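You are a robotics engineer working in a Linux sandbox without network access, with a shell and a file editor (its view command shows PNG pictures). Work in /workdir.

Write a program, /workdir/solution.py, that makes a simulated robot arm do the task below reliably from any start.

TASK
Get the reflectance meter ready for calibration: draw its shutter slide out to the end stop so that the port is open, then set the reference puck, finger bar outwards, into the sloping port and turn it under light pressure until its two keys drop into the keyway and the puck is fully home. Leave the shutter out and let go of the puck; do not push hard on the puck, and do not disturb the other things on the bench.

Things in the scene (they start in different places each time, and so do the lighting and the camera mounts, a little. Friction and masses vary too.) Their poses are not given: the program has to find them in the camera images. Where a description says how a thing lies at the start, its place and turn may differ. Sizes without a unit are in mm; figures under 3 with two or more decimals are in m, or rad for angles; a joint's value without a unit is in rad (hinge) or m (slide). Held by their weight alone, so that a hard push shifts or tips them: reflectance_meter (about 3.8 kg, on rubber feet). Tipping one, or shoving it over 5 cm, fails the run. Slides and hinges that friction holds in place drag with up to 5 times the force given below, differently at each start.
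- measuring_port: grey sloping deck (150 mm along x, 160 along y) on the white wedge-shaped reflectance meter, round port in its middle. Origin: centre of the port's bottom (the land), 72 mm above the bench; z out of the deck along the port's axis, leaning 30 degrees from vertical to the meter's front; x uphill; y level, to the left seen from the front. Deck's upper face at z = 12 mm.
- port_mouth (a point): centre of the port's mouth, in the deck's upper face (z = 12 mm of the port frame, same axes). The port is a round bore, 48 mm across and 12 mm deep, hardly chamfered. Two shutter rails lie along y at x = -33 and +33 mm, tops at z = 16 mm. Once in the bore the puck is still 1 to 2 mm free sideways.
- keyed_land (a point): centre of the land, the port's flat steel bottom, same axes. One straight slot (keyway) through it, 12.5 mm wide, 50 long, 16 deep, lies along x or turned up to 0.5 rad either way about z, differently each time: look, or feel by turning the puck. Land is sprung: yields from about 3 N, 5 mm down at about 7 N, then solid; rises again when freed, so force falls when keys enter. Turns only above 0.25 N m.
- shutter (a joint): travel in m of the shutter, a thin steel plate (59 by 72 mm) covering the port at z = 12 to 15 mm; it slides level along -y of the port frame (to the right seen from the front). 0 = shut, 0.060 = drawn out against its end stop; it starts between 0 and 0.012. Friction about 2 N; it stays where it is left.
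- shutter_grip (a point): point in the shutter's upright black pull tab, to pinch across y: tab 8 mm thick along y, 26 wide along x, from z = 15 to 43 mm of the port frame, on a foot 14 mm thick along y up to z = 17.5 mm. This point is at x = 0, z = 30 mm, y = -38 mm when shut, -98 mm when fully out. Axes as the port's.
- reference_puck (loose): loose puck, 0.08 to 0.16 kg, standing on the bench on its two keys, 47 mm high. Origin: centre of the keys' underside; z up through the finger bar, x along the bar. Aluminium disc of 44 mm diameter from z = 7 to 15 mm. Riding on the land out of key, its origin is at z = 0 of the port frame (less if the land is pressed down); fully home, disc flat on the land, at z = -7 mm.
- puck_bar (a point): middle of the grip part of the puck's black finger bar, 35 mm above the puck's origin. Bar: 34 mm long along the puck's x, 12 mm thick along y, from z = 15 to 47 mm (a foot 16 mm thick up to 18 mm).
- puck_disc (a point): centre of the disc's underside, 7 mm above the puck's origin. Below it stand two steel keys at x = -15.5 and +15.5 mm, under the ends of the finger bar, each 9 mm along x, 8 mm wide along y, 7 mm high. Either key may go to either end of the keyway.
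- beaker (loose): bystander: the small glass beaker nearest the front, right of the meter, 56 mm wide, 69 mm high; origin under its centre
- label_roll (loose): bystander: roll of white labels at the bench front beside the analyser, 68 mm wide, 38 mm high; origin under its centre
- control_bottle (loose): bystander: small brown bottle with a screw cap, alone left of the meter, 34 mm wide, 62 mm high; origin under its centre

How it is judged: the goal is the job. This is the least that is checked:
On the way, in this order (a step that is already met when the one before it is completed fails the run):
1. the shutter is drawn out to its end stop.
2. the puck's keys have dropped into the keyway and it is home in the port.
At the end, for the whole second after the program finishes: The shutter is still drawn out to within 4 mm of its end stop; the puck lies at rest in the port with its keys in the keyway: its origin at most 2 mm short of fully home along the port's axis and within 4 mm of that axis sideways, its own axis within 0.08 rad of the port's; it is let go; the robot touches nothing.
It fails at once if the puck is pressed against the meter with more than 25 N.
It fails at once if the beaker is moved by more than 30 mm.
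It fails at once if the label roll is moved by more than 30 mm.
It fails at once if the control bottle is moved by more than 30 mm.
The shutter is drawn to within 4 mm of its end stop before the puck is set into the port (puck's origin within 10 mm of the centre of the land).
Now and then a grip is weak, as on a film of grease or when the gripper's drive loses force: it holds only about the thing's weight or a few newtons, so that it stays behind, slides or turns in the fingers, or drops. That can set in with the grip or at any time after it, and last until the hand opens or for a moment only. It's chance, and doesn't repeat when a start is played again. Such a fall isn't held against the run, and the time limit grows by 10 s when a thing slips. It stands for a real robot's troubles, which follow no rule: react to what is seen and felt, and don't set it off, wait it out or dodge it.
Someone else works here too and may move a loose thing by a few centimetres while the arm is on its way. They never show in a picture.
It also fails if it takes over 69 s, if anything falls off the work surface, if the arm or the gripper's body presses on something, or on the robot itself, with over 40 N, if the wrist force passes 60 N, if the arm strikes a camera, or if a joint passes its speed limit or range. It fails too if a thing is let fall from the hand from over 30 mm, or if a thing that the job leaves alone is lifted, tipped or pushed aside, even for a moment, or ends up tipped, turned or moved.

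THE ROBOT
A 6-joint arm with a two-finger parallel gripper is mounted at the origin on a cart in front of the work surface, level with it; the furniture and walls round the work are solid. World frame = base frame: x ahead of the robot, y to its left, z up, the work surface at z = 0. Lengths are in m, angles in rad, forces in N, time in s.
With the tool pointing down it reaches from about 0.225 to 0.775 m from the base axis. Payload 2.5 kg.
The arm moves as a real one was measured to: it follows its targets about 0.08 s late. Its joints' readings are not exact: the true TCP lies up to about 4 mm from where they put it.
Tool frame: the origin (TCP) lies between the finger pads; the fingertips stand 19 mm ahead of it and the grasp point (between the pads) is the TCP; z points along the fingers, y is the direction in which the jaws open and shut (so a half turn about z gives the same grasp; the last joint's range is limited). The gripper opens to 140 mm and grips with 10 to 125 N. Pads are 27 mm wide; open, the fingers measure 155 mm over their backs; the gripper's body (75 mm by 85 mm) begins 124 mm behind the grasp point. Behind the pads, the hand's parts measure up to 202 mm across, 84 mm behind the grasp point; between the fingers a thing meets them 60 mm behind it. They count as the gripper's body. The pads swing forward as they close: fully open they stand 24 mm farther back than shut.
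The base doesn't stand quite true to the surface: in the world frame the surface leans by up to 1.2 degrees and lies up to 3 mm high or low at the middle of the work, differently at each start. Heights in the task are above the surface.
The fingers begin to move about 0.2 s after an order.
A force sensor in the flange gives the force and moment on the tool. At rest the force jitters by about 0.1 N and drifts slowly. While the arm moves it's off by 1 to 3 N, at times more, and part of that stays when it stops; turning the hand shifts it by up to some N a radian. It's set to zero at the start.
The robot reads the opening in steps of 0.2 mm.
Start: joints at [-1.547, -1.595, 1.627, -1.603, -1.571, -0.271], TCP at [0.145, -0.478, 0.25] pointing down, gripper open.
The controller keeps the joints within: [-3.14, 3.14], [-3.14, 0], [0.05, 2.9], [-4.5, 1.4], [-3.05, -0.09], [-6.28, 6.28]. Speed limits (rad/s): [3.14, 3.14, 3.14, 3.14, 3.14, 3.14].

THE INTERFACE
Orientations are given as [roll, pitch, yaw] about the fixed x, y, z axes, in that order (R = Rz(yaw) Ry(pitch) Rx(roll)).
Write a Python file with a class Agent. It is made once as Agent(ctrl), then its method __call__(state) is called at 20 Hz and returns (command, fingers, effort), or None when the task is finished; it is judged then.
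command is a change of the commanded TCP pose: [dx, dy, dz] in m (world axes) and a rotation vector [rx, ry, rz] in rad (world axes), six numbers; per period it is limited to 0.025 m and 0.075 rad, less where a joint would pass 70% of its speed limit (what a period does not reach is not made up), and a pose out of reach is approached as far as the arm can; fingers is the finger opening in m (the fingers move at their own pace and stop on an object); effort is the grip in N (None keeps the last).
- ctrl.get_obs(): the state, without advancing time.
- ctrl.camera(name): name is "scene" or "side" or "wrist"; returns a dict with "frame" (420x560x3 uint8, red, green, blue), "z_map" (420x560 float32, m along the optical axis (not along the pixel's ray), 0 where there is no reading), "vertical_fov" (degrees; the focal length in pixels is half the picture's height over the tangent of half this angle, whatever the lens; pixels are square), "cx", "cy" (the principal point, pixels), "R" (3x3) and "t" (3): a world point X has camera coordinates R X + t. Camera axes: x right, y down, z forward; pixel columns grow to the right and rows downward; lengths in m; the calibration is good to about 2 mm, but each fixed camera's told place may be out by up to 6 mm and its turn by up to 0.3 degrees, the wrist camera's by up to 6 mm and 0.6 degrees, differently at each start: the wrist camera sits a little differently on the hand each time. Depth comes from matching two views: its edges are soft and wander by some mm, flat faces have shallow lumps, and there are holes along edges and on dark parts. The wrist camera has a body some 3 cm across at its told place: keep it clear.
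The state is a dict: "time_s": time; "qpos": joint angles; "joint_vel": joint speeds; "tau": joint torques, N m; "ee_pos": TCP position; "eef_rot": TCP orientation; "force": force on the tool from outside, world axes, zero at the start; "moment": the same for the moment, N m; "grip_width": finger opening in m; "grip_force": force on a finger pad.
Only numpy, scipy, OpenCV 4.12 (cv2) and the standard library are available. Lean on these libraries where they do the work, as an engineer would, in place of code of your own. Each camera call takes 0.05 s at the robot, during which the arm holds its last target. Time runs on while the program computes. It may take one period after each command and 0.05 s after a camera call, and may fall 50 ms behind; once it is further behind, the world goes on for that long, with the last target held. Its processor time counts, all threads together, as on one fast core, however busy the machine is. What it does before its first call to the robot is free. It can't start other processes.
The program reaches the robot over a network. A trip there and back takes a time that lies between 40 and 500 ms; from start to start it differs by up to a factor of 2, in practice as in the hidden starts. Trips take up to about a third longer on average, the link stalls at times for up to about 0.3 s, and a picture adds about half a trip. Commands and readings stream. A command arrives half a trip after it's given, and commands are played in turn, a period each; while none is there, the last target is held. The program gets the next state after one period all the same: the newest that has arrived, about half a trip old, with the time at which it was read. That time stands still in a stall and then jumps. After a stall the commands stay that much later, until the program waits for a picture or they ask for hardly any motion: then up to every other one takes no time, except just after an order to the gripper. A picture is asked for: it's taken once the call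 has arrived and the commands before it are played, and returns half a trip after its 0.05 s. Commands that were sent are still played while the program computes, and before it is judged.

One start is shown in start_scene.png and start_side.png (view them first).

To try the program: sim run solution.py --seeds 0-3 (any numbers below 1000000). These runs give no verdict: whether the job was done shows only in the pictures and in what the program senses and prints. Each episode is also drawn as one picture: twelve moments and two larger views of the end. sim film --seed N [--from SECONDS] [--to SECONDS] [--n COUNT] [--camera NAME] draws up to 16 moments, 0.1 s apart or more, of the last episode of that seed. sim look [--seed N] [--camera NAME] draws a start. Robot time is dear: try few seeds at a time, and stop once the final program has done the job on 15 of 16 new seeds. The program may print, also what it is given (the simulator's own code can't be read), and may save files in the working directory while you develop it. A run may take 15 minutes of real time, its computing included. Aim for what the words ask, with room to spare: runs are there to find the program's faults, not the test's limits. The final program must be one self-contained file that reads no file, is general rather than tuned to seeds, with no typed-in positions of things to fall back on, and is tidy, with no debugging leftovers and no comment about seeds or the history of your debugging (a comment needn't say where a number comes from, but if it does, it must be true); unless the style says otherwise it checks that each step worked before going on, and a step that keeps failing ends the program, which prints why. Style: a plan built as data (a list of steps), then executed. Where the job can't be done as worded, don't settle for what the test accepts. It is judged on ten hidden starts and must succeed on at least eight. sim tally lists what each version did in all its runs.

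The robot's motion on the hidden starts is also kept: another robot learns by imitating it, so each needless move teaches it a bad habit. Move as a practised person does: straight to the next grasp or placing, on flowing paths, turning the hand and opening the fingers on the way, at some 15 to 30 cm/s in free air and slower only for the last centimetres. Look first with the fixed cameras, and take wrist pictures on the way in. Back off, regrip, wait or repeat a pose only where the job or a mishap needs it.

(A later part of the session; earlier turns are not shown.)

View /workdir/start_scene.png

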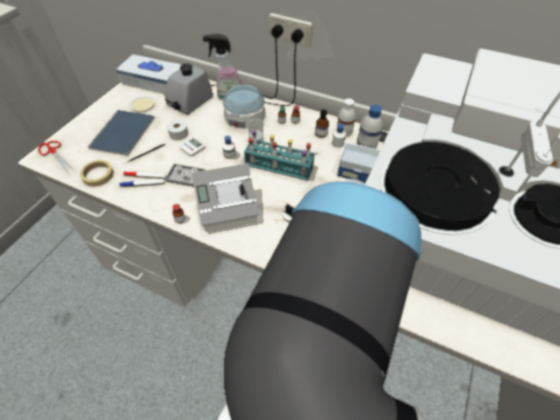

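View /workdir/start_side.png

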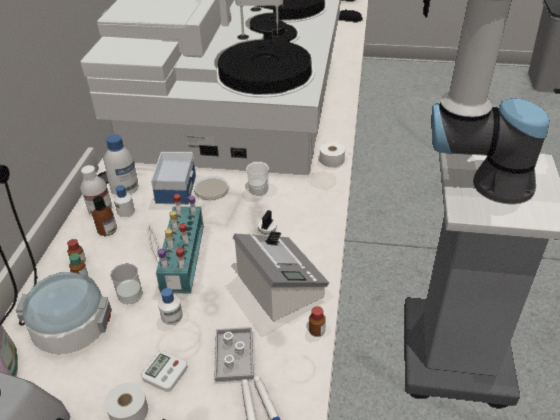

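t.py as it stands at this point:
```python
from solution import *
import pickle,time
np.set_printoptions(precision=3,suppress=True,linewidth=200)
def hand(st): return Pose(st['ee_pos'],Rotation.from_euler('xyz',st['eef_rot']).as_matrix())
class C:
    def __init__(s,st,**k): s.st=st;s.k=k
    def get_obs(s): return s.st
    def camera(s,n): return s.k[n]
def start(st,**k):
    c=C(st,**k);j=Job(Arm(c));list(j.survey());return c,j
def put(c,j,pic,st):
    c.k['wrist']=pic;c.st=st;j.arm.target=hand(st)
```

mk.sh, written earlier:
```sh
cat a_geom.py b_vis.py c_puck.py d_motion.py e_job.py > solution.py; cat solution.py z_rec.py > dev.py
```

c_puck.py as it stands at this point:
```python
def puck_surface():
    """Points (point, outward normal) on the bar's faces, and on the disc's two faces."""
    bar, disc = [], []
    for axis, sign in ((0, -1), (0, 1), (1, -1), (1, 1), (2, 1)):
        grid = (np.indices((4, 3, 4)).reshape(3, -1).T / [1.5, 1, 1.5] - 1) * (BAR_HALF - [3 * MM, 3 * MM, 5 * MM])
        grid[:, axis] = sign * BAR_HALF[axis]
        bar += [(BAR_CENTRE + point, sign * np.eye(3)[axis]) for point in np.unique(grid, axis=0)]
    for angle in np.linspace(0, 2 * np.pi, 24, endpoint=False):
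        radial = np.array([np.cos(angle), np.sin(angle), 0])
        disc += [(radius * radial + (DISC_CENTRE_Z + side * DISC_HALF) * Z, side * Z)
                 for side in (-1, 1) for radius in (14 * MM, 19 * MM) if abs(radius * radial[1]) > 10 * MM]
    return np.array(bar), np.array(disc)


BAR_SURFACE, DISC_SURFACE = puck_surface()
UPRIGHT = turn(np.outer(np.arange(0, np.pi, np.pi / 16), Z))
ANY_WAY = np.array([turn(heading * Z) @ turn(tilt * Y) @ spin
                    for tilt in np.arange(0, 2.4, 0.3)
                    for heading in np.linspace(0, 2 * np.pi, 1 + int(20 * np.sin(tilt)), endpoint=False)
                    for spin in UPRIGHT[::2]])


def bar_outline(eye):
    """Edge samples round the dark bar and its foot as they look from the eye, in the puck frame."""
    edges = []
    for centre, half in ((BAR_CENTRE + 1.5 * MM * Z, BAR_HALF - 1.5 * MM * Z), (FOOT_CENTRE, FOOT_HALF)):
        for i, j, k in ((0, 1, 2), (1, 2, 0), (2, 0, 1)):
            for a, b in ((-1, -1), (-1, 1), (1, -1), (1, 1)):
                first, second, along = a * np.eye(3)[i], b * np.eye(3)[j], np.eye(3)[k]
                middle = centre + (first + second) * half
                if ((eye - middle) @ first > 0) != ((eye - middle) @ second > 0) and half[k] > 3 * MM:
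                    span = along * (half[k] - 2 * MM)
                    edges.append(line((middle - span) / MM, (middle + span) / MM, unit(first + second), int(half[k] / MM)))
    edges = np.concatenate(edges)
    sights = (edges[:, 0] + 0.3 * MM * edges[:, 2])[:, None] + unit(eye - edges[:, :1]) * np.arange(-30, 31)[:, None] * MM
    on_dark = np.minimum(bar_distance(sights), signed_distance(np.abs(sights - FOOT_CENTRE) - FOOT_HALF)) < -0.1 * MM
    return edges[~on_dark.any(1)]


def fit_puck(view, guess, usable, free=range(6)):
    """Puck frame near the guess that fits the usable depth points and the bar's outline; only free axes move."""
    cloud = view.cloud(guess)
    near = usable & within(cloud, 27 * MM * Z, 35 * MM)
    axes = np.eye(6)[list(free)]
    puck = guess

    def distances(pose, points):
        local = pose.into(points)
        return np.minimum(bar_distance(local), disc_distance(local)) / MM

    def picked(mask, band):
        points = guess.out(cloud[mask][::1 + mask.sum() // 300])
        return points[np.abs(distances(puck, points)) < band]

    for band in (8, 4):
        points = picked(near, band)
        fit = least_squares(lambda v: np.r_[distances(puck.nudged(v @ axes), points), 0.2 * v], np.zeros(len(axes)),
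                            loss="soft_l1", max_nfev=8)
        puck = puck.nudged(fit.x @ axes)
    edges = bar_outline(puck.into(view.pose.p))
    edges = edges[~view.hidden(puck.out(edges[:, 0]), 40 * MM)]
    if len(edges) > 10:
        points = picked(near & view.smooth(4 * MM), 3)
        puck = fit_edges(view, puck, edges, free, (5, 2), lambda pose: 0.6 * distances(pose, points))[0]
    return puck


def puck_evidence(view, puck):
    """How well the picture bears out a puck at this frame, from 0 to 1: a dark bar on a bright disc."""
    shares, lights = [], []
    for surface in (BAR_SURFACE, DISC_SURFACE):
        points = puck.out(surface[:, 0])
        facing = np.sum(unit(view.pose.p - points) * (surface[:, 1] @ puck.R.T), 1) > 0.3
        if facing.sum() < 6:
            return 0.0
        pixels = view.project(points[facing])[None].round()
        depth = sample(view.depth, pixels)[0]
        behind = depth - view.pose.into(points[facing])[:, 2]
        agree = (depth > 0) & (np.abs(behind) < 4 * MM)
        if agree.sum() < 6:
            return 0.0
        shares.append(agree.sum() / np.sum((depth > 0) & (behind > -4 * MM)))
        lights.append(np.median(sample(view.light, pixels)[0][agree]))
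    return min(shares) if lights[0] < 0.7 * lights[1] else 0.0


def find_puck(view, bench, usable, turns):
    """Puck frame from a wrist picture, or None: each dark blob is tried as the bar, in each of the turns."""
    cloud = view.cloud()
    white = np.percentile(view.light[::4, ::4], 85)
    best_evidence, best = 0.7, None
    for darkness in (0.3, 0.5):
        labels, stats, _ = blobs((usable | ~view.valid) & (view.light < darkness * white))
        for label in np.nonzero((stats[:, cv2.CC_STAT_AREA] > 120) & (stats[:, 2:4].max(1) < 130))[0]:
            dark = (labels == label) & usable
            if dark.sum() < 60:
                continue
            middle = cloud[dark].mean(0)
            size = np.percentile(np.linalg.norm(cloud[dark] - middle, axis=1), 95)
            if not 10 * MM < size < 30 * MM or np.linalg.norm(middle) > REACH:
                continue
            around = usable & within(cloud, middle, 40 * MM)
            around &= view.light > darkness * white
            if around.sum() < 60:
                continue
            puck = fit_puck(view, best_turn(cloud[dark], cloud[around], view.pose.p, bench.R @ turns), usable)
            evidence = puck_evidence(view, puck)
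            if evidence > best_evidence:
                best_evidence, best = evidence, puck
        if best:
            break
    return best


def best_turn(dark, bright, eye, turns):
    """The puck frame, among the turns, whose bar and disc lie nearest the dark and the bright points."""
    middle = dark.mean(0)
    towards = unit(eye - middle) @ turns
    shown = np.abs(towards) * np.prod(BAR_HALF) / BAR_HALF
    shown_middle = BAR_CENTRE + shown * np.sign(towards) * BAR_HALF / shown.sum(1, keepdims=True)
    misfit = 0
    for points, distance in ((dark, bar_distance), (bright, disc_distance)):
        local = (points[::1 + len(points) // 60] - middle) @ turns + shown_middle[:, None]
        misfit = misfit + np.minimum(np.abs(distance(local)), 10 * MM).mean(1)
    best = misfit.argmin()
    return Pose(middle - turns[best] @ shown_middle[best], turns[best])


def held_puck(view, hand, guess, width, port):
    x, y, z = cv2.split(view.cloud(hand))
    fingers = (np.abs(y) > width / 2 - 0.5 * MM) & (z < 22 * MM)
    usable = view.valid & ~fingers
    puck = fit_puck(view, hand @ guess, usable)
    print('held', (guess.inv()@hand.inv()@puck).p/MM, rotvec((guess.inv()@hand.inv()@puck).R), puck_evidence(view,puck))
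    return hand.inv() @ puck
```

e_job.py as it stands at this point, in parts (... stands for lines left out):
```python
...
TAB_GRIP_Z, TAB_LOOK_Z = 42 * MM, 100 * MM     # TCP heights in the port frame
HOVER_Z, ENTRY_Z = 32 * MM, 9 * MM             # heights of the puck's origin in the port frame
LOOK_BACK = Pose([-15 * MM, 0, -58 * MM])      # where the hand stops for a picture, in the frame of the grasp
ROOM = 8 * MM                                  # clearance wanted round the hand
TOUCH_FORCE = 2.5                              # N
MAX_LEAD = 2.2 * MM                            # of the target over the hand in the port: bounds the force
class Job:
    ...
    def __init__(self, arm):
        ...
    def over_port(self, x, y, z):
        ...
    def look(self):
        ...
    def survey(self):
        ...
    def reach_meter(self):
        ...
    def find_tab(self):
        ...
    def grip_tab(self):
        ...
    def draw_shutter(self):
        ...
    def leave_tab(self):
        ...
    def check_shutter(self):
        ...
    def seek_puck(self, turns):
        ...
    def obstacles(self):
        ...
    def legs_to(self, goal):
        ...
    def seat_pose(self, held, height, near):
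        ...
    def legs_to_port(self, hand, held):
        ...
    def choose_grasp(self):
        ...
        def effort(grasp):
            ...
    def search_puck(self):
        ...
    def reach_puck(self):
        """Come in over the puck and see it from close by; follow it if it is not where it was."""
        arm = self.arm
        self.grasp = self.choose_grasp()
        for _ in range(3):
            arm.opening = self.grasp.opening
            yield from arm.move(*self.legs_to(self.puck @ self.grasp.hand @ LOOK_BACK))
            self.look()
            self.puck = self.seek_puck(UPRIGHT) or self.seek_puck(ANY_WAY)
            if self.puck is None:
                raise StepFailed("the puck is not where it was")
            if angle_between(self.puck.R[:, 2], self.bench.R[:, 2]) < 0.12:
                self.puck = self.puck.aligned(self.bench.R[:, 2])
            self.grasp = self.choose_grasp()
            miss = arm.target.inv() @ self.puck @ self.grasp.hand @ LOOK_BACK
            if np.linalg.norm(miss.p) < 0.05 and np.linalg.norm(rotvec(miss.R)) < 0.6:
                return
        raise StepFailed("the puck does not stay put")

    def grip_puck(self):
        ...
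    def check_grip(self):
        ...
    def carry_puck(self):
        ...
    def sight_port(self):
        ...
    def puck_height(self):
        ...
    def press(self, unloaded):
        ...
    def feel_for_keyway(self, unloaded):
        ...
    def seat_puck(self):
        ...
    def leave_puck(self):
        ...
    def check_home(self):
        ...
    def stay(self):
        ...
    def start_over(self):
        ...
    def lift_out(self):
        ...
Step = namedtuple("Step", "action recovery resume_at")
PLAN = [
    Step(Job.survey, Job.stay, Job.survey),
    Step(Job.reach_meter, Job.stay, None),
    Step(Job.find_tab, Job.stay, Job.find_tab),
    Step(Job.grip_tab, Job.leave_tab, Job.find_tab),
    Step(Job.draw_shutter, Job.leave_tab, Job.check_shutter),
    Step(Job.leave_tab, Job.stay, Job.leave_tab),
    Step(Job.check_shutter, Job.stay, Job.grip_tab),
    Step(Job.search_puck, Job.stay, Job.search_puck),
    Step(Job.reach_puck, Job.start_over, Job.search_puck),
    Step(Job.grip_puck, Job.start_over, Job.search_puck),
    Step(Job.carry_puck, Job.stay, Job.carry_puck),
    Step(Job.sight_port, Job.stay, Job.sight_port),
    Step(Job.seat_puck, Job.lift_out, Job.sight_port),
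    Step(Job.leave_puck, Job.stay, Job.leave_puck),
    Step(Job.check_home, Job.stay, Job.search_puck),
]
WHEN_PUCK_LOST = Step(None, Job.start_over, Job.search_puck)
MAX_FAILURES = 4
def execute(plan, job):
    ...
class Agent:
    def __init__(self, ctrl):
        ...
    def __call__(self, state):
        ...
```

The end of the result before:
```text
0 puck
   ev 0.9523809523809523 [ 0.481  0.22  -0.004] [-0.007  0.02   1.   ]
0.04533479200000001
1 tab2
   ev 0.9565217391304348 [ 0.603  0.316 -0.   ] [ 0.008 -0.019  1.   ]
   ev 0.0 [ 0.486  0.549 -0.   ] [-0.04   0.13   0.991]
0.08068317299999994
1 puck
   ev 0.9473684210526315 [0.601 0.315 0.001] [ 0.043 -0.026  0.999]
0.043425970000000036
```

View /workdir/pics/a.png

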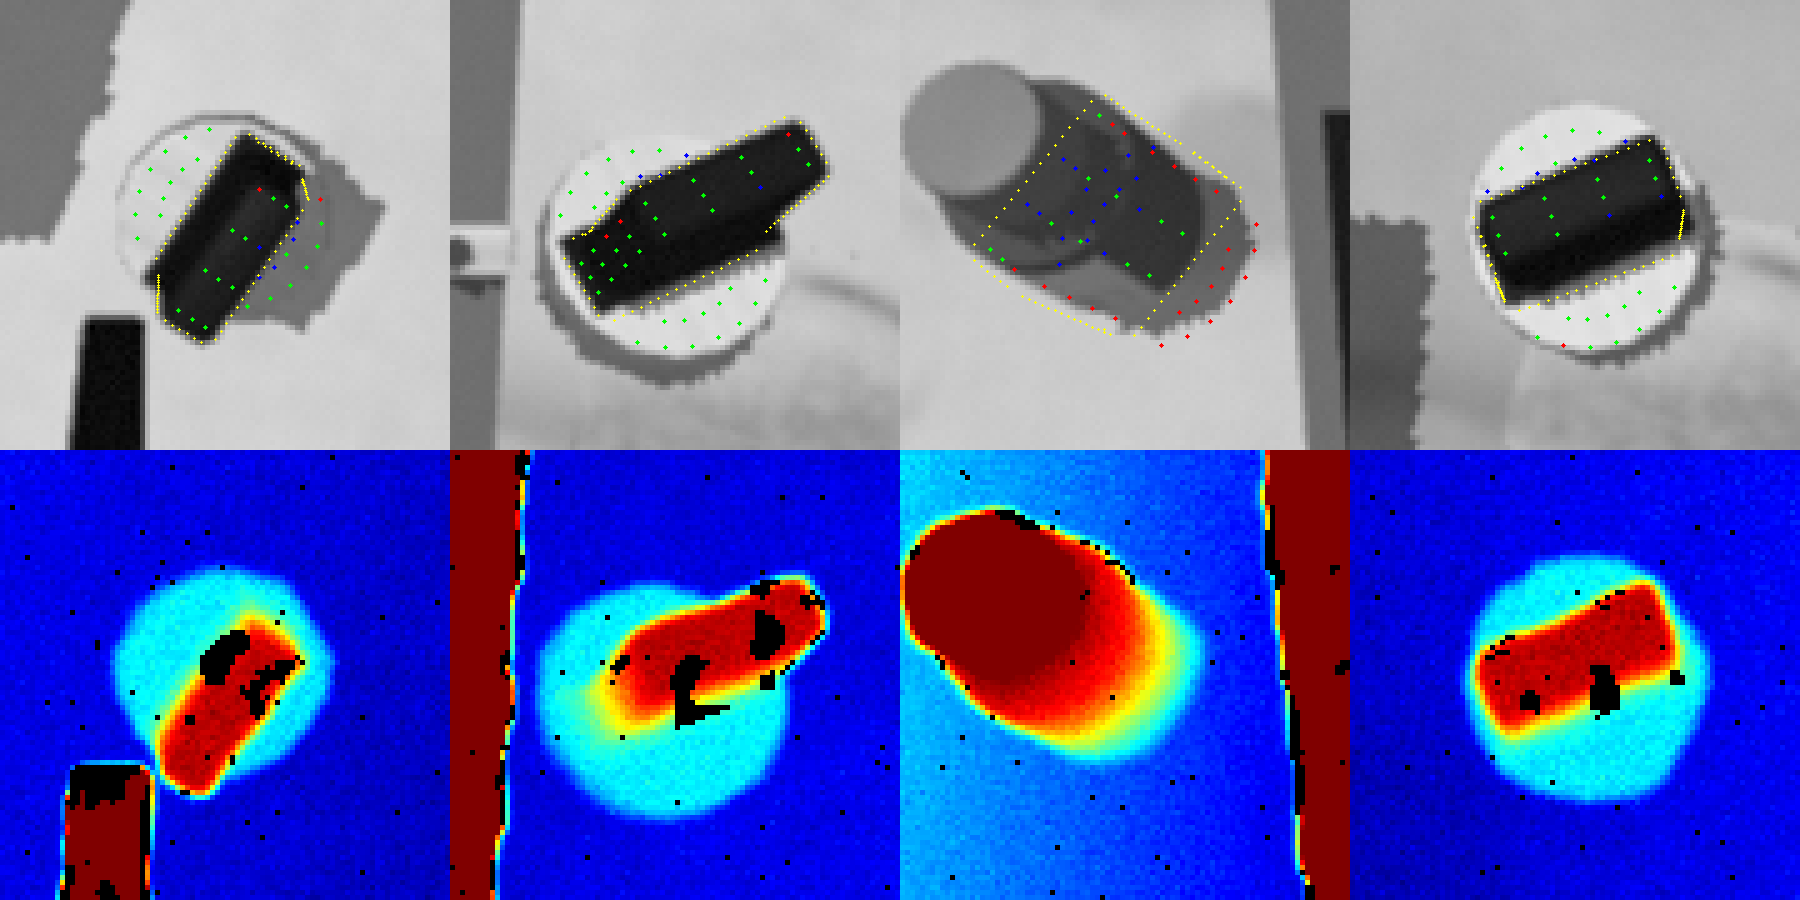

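```bash
cd /workdir; sed -i 's/    return hand.inv() @ puck$/    return guess/' c_puck.py
sed -i 's/self.puck = self.puck.aligned(self.bench.R\[:, 2\])/self.puck = (self.puck @ Pose(BAR_CENTRE)).aligned(self.bench.R[:, 2]) @ Pose(-BAR_CENTRE)/' e_job.py
sh mk.sh; sim run dev.py --seeds 0-2
```

```text
seed 0: ran (18.67 s, 0.35 s of it while the program computed)
  peaks (forces smoothed over 0.04 s; joint_speed as a share of its limit): {'wrist_N': 7.66, 'joint_speed': 0.44}
  printed:
      [4.1-4.3] find_tab travel 1.6 key 0.000 port [505.79  418.021  74.309]
      [7.6-7.9] check_shutter travel 59.9 key -0.473 port [505.619 418.141  74.299]
      [7.9-9.8] reach_puck puck [606.034 314.958   1.835] grasp 18
    held [ 0.061 -0.657  0.063] [-0.023  0.025 -0.056] 1.0
      [12.9-13.2] sight_port port [506.186 418.182  74.929]
      [13.2-15.9] seat_puck h -8.0
    puck seen -0.1 mm from home, 1.5 mm off the axis, tilted 0.018 rad
    done: the shutter is out and the puck is home
    saved r 3
seed 1: ran (17.22 s, 0.4 s of it while the program computed)
  peaks (forces smoothed over 0.04 s; joint_speed as a share of its limit): {'wrist_N': 10.62, 'joint_speed': 0.37}
  printed:
      [0.0-0.3] survey puck [459.452 112.878   1.142]
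      [3.7-3.9] find_tab travel 3.6 key 0.000 port [525.698 309.619  67.869]
      [7.1-7.3] check_shutter travel 60.3 key 0.250 port [525.635 310.066  68.082]
      [7.3-8.9] reach_puck puck [459.726 106.785  -0.332] grasp 3
    held [-0.478 -0.176  0.464] [ 0.006 -0.012  0.038] 1.0
      [11.6-11.8] sight_port port [527.452 309.598  70.297]
      [11.8-14.4] seat_puck h -8.3
    puck seen -0.1 mm from home, 3.3 mm off the axis, tilted 0.005 rad
    done: the shutter is out and the puck is home
    saved r 4
seed 2: ran (16.85 s, 0.26 s of it while the program computed)
  peaks (forces smoothed over 0.04 s; joint_speed as a share of its limit): {'wrist_N': 11.68, 'joint_speed': 0.5}; upsets: ['reference_puck was moved 19 mm at 3.4 s']
  printed:
      [0.0-0.4] survey puck [473.452 240.762  -9.974]
      [3.9-4.1] find_tab travel 6.1 key 0.000 port [495.498 377.378  69.733]
      [7.1-7.4] check_shutter travel 60.0 key -0.158 port [495.268 377.515  68.722]
      [7.4-8.7] reach_puck puck [480.851 222.001  -3.791] grasp 22
    held [-0.81  -1.793  0.515] [ 0.001  0.007 -0.03 ] 0.6666666666666666
      [11.7-11.9] sight_port port [495.553 377.111  70.629]
      [11.9-14.2] seat_puck h -8.7
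    puck seen -0.3 mm from home, 0.9 mm off the axis, tilted 0.040 rad
    done: the shutter is out and the puck is home
    saved r 2
seed 0 drawn, picture: /workdir/pics/film_32_0.png
seed 1 drawn, picture: /workdir/pics/film_32_1.png
seed 2 drawn, picture: /workdir/pics/film_32_2.png
3 run
```

View /workdir/pics/film_32_1.png

```bash
cd /workdir; cat > show.py <<'E'
from t import *
import sys
rows=[]
for i in map(int,sys.argv[1:]):
    log,pics,notes=pickle.load(open(f'data/r{i}.pkl','rb'))
    r=[]
    for n,t,k,d in notes:
        if n in('reach_puck','sight_port','check_home'):
            c=pics[k-1][1];r.append(cv2.resize(c['frame'][160:290,240:390,::-1],None,fx=3,fy=3,interpolation=cv2.INTER_CUBIC))
            if n=='sight_port':
                z=c['z_map'][160:290,240:390];zc=cv2.applyColorMap(np.clip((z-0.21)/0.09*255,0,255).astype(np.uint8),cv2.COLORMAP_JET);zc[z==0]=0
                r.append(cv2.resize(zc,None,fx=3,fy=3,interpolation=0))
    rows.append(np.hstack((r+[r[0]*0]*4)[:4]))
cv2.imwrite('pics/a.png',np.vstack(rows))
E
cat > tr.py <<'E'
from t import *
import sys
log,pics,notes=pickle.load(open(f'data/r{sys.argv[1]}.pkl','rb'))
a,b=float(sys.argv[2]),float(sys.argv[3]);f0=None
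d=[n[3] for n in notes if n[1]<=a+.01 and 'port' in n[3]][-1];P=Pose(*d['port']);H=Pose(*d['held']) if 'held' in d else Pose()
np.set_printoptions(precision=1)
for st,p,R,o in log:
    if a<=st['time_s']<=b:
        if f0 is None:f0=st['force']
        print('%.2f'%st['time_s'],P.into((Pose(p,R)@H).p)/MM,P.into((hand(st)@H).p)/MM,(st['force']-f0)@P.R,'%.1f %.0f'%(st['grip_width']/MM,st['grip_force']))
E
python3 show.py 3 4 2; python3 tr.py 4 11.9 15.2; python3 tr.py 4 4.8 7
```

View /workdir/pics/a.png

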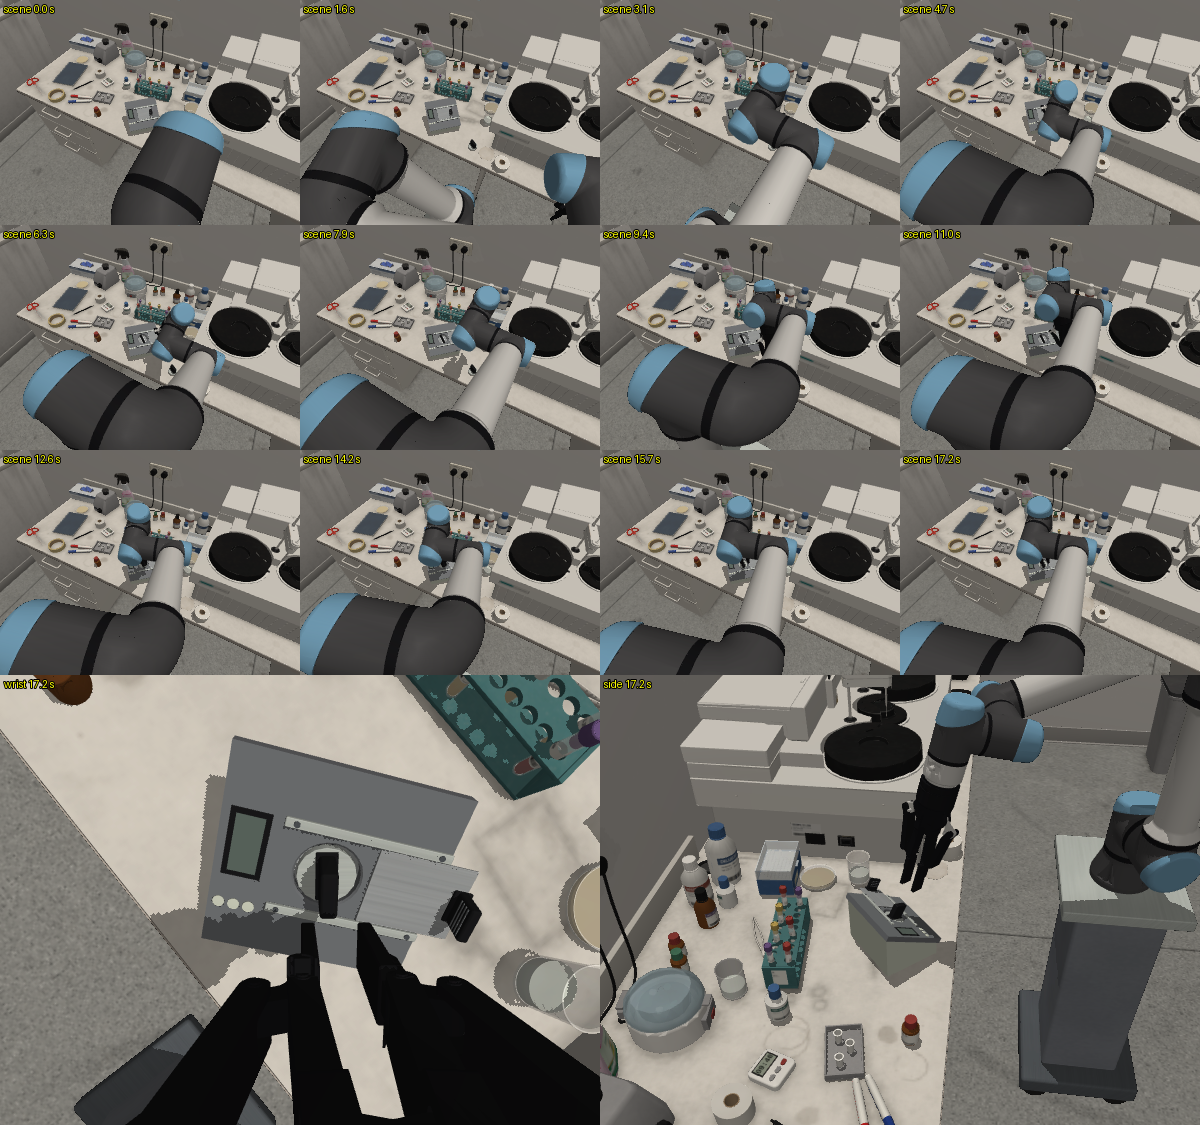

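```text
11.91 [-0.6  0.4 22.6] [-2.2  1.4 30.5] [0. 0. 0.] 9.9 40
11.95 [-0.2  0.2 18.9] [-2.1  1.3 30.2] [-0.2 -0.2  0.9] 9.9 40
12.00 [-0.1  0.  15.8] [-1.7  1.1 29.1] [-0.2 -0.9  0.5] 9.9 40
12.04 [-0.  0. 13.] [-1.4  0.9 27.3] [ 0.5 -0.6  0.8] 9.9 40
12.11 [ 0.   0.  10.8] [-0.7  0.5 23.3] [ 0.1  0.  -0.2] 9.9 40
12.16 [-0.   0.   9.4] [-0.4  0.3 19.8] [ 0.7 -0.1 -0.6] 9.9 40
12.19 [-0. -0.  9.] [-0.3  0.2 17.6] [0.7 0.8 0.2] 9.9 40
12.26 [-0.  0.  9.] [-0.3  0.1 13.8] [0.7 0.7 0.1] 9.9 40
12.30 [-0.  0.  9.] [-0.3  0.1 12. ] [1.1 0.2 0.5] 9.9 40
12.36 [-0.  0.  9.] [-0.3  0.1 10.1] [ 0.4 -0.  -0.2] 9.9 40
12.41 [-0.  0.  9.] [-0.3  0.1  9.2] [0.2 0.1 0.4] 9.9 40
12.46 [-0.   0.   8.4] [-0.3  0.1  8.9] [0.2 0.2 0.7] 9.9 40
12.51 [-0.   0.   7.8] [-0.2  0.1  8.9] [0.5 0.2 0.8] 9.9 40
12.56 [-0.   0.   7.2] [-0.2  0.1  8.9] [0.5 0.1 0.6] 9.9 40
12.60 [-0.   0.   6.7] [-0.2  0.   8.9] [0.5 0.2 1.2] 9.9 40
12.66 [-0.   0.   6.4] [-0.1  0.   8.6] [0.4 0.5 1.2] 9.9 40
12.71 [-0.   0.   5.9] [-0.1  0.   8.1] [0.7 0.2 1.3] 9.9 40
12.74 [-0.   0.   5.5] [-0.2  0.   7.7] [0.3 0.3 1.4] 9.9 40
12.80 [-0.   0.   4.9] [-0.2  0.   7. ] [0.4 0.4 0.6] 9.9 40
12.85 [-0.   0.   4.4] [-0.2  0.1  6.6] [0.8 0.4 0.4] 9.9 40
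12.90 [-0.  0.  4.] [-0.2  0.   6.2] [1.  0.2 0.2] 9.9 40
12.95 [-0.  -0.   3.5] [-0.2  0.   5.7] [0.7 0.5 0.8] 9.9 40
13.00 [-0.  -0.   3.1] [-0.2  0.   5.3] [ 0.3 -0.4  0.8] 9.9 40
13.05 [ 0.  -0.   2.6] [-0.2  0.   4.8] [0.4 0.3 0.8] 9.9 40
13.11 [-0. -0.  2.] [-0.2  0.   4.2] [0.6 0.4 0.5] 9.9 40
13.14 [-0.  -0.   1.7] [-0.2  0.   3.9] [0.7 0.2 0.7] 9.9 40
13.21 [-0.  -0.   1.1] [-0.2  0.   3.3] [0.5 0.2 1.1] 9.9 40
13.25 [-0.   0.   0.7] [-0.2  0.   2.9] [0.9 0.2 0.5] 9.9 40
13.30 [-0.  -0.   0.2] [-0.2  0.   2.4] [1.  0.5 0.5] 9.9 40
13.36 [ 0.  -0.  -0.3] [-0.2  0.1  1.9] [ 0.7 -0.   0.5] 9.9 40
13.41 [ 0.  -0.  -0.8] [-0.2  0.1  1.4] [ 0.3 -0.1  0.5] 9.9 40
13.45 [-0.  -0.  -1.2] [-0.2  0.   1. ] [ 0.6 -0.2  0.7] 9.9 40
13.51 [-0.  -0.  -1.7] [-0.2  0.   0.5] [1.1 0.4 0.9] 9.9 40
13.56 [-0.   0.  -2.2] [-0.2  0.  -0. ] [0.9 0.1 0.5] 9.9 40
13.61 [-0.   0.  -2.7] [-0.2  0.  -0.5] [ 0.7 -0.2  0.2] 9.9 40
13.66 [-0.   0.  -3.2] [-0.2  0.  -1. ] [ 0.8 -0.   0.3] 9.9 40
13.70 [-0.   0.  -3.5] [-0.2  0.  -1.3] [ 0.4  0.2 -0.1] 9.9 40
13.75 [-0.  0. -4.] [-0.2  0.  -1.8] [0.8 0.1 0.1] 9.9 40
13.81 [-0.   0.  -4.6] [-0.2  0.  -2.4] [ 0.6 -0.2 -0.5] 9.9 40
13.86 [-0.   0.  -5.1] [-0.2  0.1 -2.9] [ 0.6  0.4 -0.8] 9.9 40
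13.91 [-0.   0.  -5.5] [-0.2  0.1 -3.3] [ 0.4  0.2 -0.3] 9.9 40
13.95 [-0.   0.  -5.9] [-0.2  0.  -3.7] [ 0.3  0.5 -0.2] 9.9 40
14.01 [-0.  -0.  -6.5] [-0.2  0.  -4.3] [ 0.5  0.1 -0.3] 9.9 40
14.05 [-0.  -0.  -6.9] [-0.2  0.1 -4.7] [0.7 0.2 0. ] 9.9 40
14.10 [-0.  -0.  -7.4] [-0.2  0.  -5.2] [0.5 0.7 0.1] 9.9 40
14.16 [-0.   0.  -7.9] [-0.2  0.  -5.7] [0.9 0.4 0.3] 9.9 40
14.21 [-0.   0.  -8.4] [-0.2  0.  -6.2] [0.9 0.3 0.2] 9.9 40
14.25 [-0.  -0.  -8.8] [-0.2  0.  -6.6] [0.9 0.2 0.5] 9.9 40
14.31 [-0.  -0.  -8.8] [-0.2  0.  -7.1] [0.3 1.1 3.7] 9.9 40
14.33 [-0.  -0.  -8.8] [-0.1  0.  -7.3] [-0.2  0.8  4. ] 9.9 40
14.41 [-0.  -0.  -8.8] [-0.1  0.  -8. ] [-0.3  1.4  4.2] 9.9 40
14.44 [-0.  -0.  -8.8] [-0.1  0.  -8.3] [-0.8  1.5  4. ] 9.9 41
14.50 [-0.  -0.  -8.8] [-0.1  0.  -8.6] [-0.4  1.6  4.2] 9.9 41
14.55 [-0.  -0.  -8.8] [-0.1  0.  -8.7] [-0.5  1.4  4.5] 9.9 41
14.61 [-0.  -0.  -8.8] [-0.1  0.  -8.7] [-0.6  1.5  4.9] 9.9 41
14.66 [-0.  -0.  -8.8] [-0.1  0.  -8.7] [-0.6  1.5  4.5] 9.9 41
14.71 [-0.  -0.  -8.8] [-0.1  0.  -8.7] [-0.5  1.3  4.5] 9.9 41
14.76 [-0.  -0.  -8.8] [-0.1  0.  -8.7] [-0.3  1.6  4.4] 9.9 41
14.79 [-0.  -0.  -8.8] [-0.1  0.  -8.7] [-0.7  0.6  2.2] 12.2 1
14.86 [-0.   0.  -7.3] [ 0.   0.  -8.8] [1.  0.5 1. ] 23.7 0
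14.91 [-0.   0.  -4.3] [ 0.  -0.  -8.8] [0.8 0.7 1.1] 23.9 0
14.96 [-0.  -0.   0.7] [-0.  -0.  -8.8] [0.9 0.6 0.8] 23.9 0
15.01 [-0.  -0.   7.7] [-0.  -0.  -8.8] [0.8 0.4 0.8] 23.9 0
15.05 [-0.1 -0.  16.6] [-0.1 -0.  -8.3] [0.9 1.1 0.4] 23.9 0
15.11 [-0.5 -0.1 26.7] [-0.3  0.  -6.2] [ 0.4 -0.4  0.7] 23.9 0
15.16 [-1.  -0.3 36.1] [-0.4  0.1 -2.6] [ 0.7  0.3 -0.3] 23.9 0
4.82 [  0.  -41.6  42. ] [ -0.1 -41.6  41.9] [0. 0. 0.] 29.9 0
4.86 [  0.  -41.6  42. ] [ -0.  -41.6  41.9] [-0.1 -0.1  0.4] 29.9 0
4.91 [  0.  -41.6  42. ] [ -0.  -41.6  42. ] [-0.3 -0.1  0.4] 29.9 0
4.96 [  0.  -41.6  42. ] [ -0.  -41.6  42. ] [-0.4 -0.1  0.5] 24.2 0
5.01 [  0.  -41.6  42. ] [  0.  -41.6  42. ] [-0.3  0.   0.3] 11.7 0
5.07 [  0.  -41.6  42. ] [  0.  -41.4  42. ] [-2.1  2.1  5.1] 6.0 41
5.12 [  0.  -41.6  42. ] [  0.  -41.4  42.1] [-1.6  2.   4.5] 6.0 41
5.16 [  0.  -43.3  42. ] [  0.  -41.4  42.1] [-1.8  1.9  4.2] 6.0 41
5.22 [  0.  -46.1  42. ] [  0.  -41.4  42.1] [-1.7  2.1  4.4] 6.0 41
5.27 [  0.  -50.4  42. ] [  0.  -41.4  42.1] [-1.7  2.3  4.3] 6.0 41
5.32 [  0.  -55.4  42. ] [  0.  -41.6  42.1] [-1.7  3.2  4.6] 6.0 41
5.37 [ -0.  -60.7  42. ] [ -0. -42.  42.] [-2.3  8.1  6.6] 6.0 41
5.42 [  0.  -65.8  42. ] [  0.  -43.9  42. ] [-3.   7.6  6.5] 6.0 41
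5.47 [ -0.  -70.9  42. ] [  0.  -47.3  42. ] [-3.   7.9  7. ] 6.0 41
5.50 [ -0. -76.  42.] [  0.1 -50.2  42. ] [-3.3  7.2  7.1] 6.0 41
5.55 [  0. -81.  42.] [  0.  -55.1  41.9] [-2.2  6.8  6.9] 6.0 41
5.59 [ -0.  -85.7  42. ] [  0.  -59.4  41.9] [-2.5  7.8  6. ] 6.0 41
5.67 [  0.  -89.2  42. ] [  0.1 -67.1  41.9] [-2.7  6.8  6.1] 6.0 41
5.72 [ -0.  -91.5  42. ] [  0.1 -72.2  41.9] [-3.   7.5  5.6] 6.0 41
5.77 [  0.  -93.1  42. ] [  0.1 -77.2  41.9] [-2.1  7.2  5.9] 6.0 41
5.82 [  0.  -94.6  42. ] [  0.1 -82.   42. ] [-2.4  6.9  5.4] 6.0 41
5.86 [ -0.  -96.1  42. ] [  0.2 -85.5  42. ] [-1.9  6.1  6.1] 6.0 41
5.90 [  0.  -97.5  42. ] [  0.2 -88.3  42. ] [-1.7  7.4  6.3] 6.0 41
5.96 [ -0.  -98.4  42. ] [  0.2 -91.   42. ] [-2.   7.3  6.4] 6.0 41
6.00 [  0.  -98.7  42. ] [  0.2 -92.4  42. ] [-2.5  7.3  7.3] 6.0 41
6.07 [  0.  -98.7  42. ] [  0.2 -94.4  42. ] [-1.   6.6  6.5] 6.0 41
6.12 [  0.  -98.7  42. ] [  0.2 -95.8  42. ] [-1.3  7.   6. ] 6.0 41
6.16 [  0.  -98.7  42. ] [  0.2 -96.8  42. ] [-1.4  6.7  5.8] 6.0 41
6.22 [  0.  -98.7  42. ] [  0.2 -97.7  42. ] [-1.4  7.2  6.4] 6.0 41
6.26 [  0.  -98.7  42. ] [  0.2 -97.9  42. ] [-1.4  7.5  6.2] 6.0 41
6.32 [  0.  -98.7  42. ] [  0.2 -98.   42. ] [-1.8  7.4  6. ] 6.0 41
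6.35 [  0.  -98.7  42. ] [  0.2 -98.   42. ] [-1.7  7.2  6. ] 6.0 41
6.41 [  0.  -98.7  42. ] [  0.3 -98.   42. ] [-1.7  7.4  6.2] 6.0 41
6.47 [  0.  -98.7  42. ] [  0.2 -98.   42. ] [-1.5  7.5  6. ] 6.0 41
6.52 [ -0.3 -98.7  43.7] [  0.1 -98.1  42. ] [-1.  -0.8  0.7] 12.0 0
6.57 [ -0.8 -98.7  46.5] [  0.1 -98.6  42. ] [-0.2  0.4 -0.2] 24.2 0
6.59 [ -1.6 -98.7  51.4] [  0.  -98.7  42. ] [-0.3  0.2 -0.2] 30.4 0
6.66 [ -2.8 -98.7  58.3] [  0.  -98.7  42. ] [-0.2  0.3 -0.3] 39.8 0
6.72 [ -4.3 -98.7  67. ] [ -0.3 -98.7  42.7] [-0.7 -0.1 -0.4] 40.0 0
6.76 [ -5.9 -98.7  76.4] [ -0.6 -98.7  44.3] [ 0.  -0.4 -0.5] 40.0 0
6.81 [ -7.4 -98.7  84.9] [ -1.2 -98.6  47.5] [ 0.3 -0.  -2. ] 40.0 0
6.86 [ -8.5 -98.7  91.5] [ -2.1 -98.6  52.5] [ 0.8  0.1 -1.9] 40.0 0
6.92 [ -9.3 -98.7  96. ] [ -3.6 -98.6  60.8] [-0.7  0.7 -1.3] 40.0 0
6.95 [ -9.8 -98.7  98.6] [ -4.5 -98.7  66.5] [-0.6  0.9  0.1] 40.0 0
```

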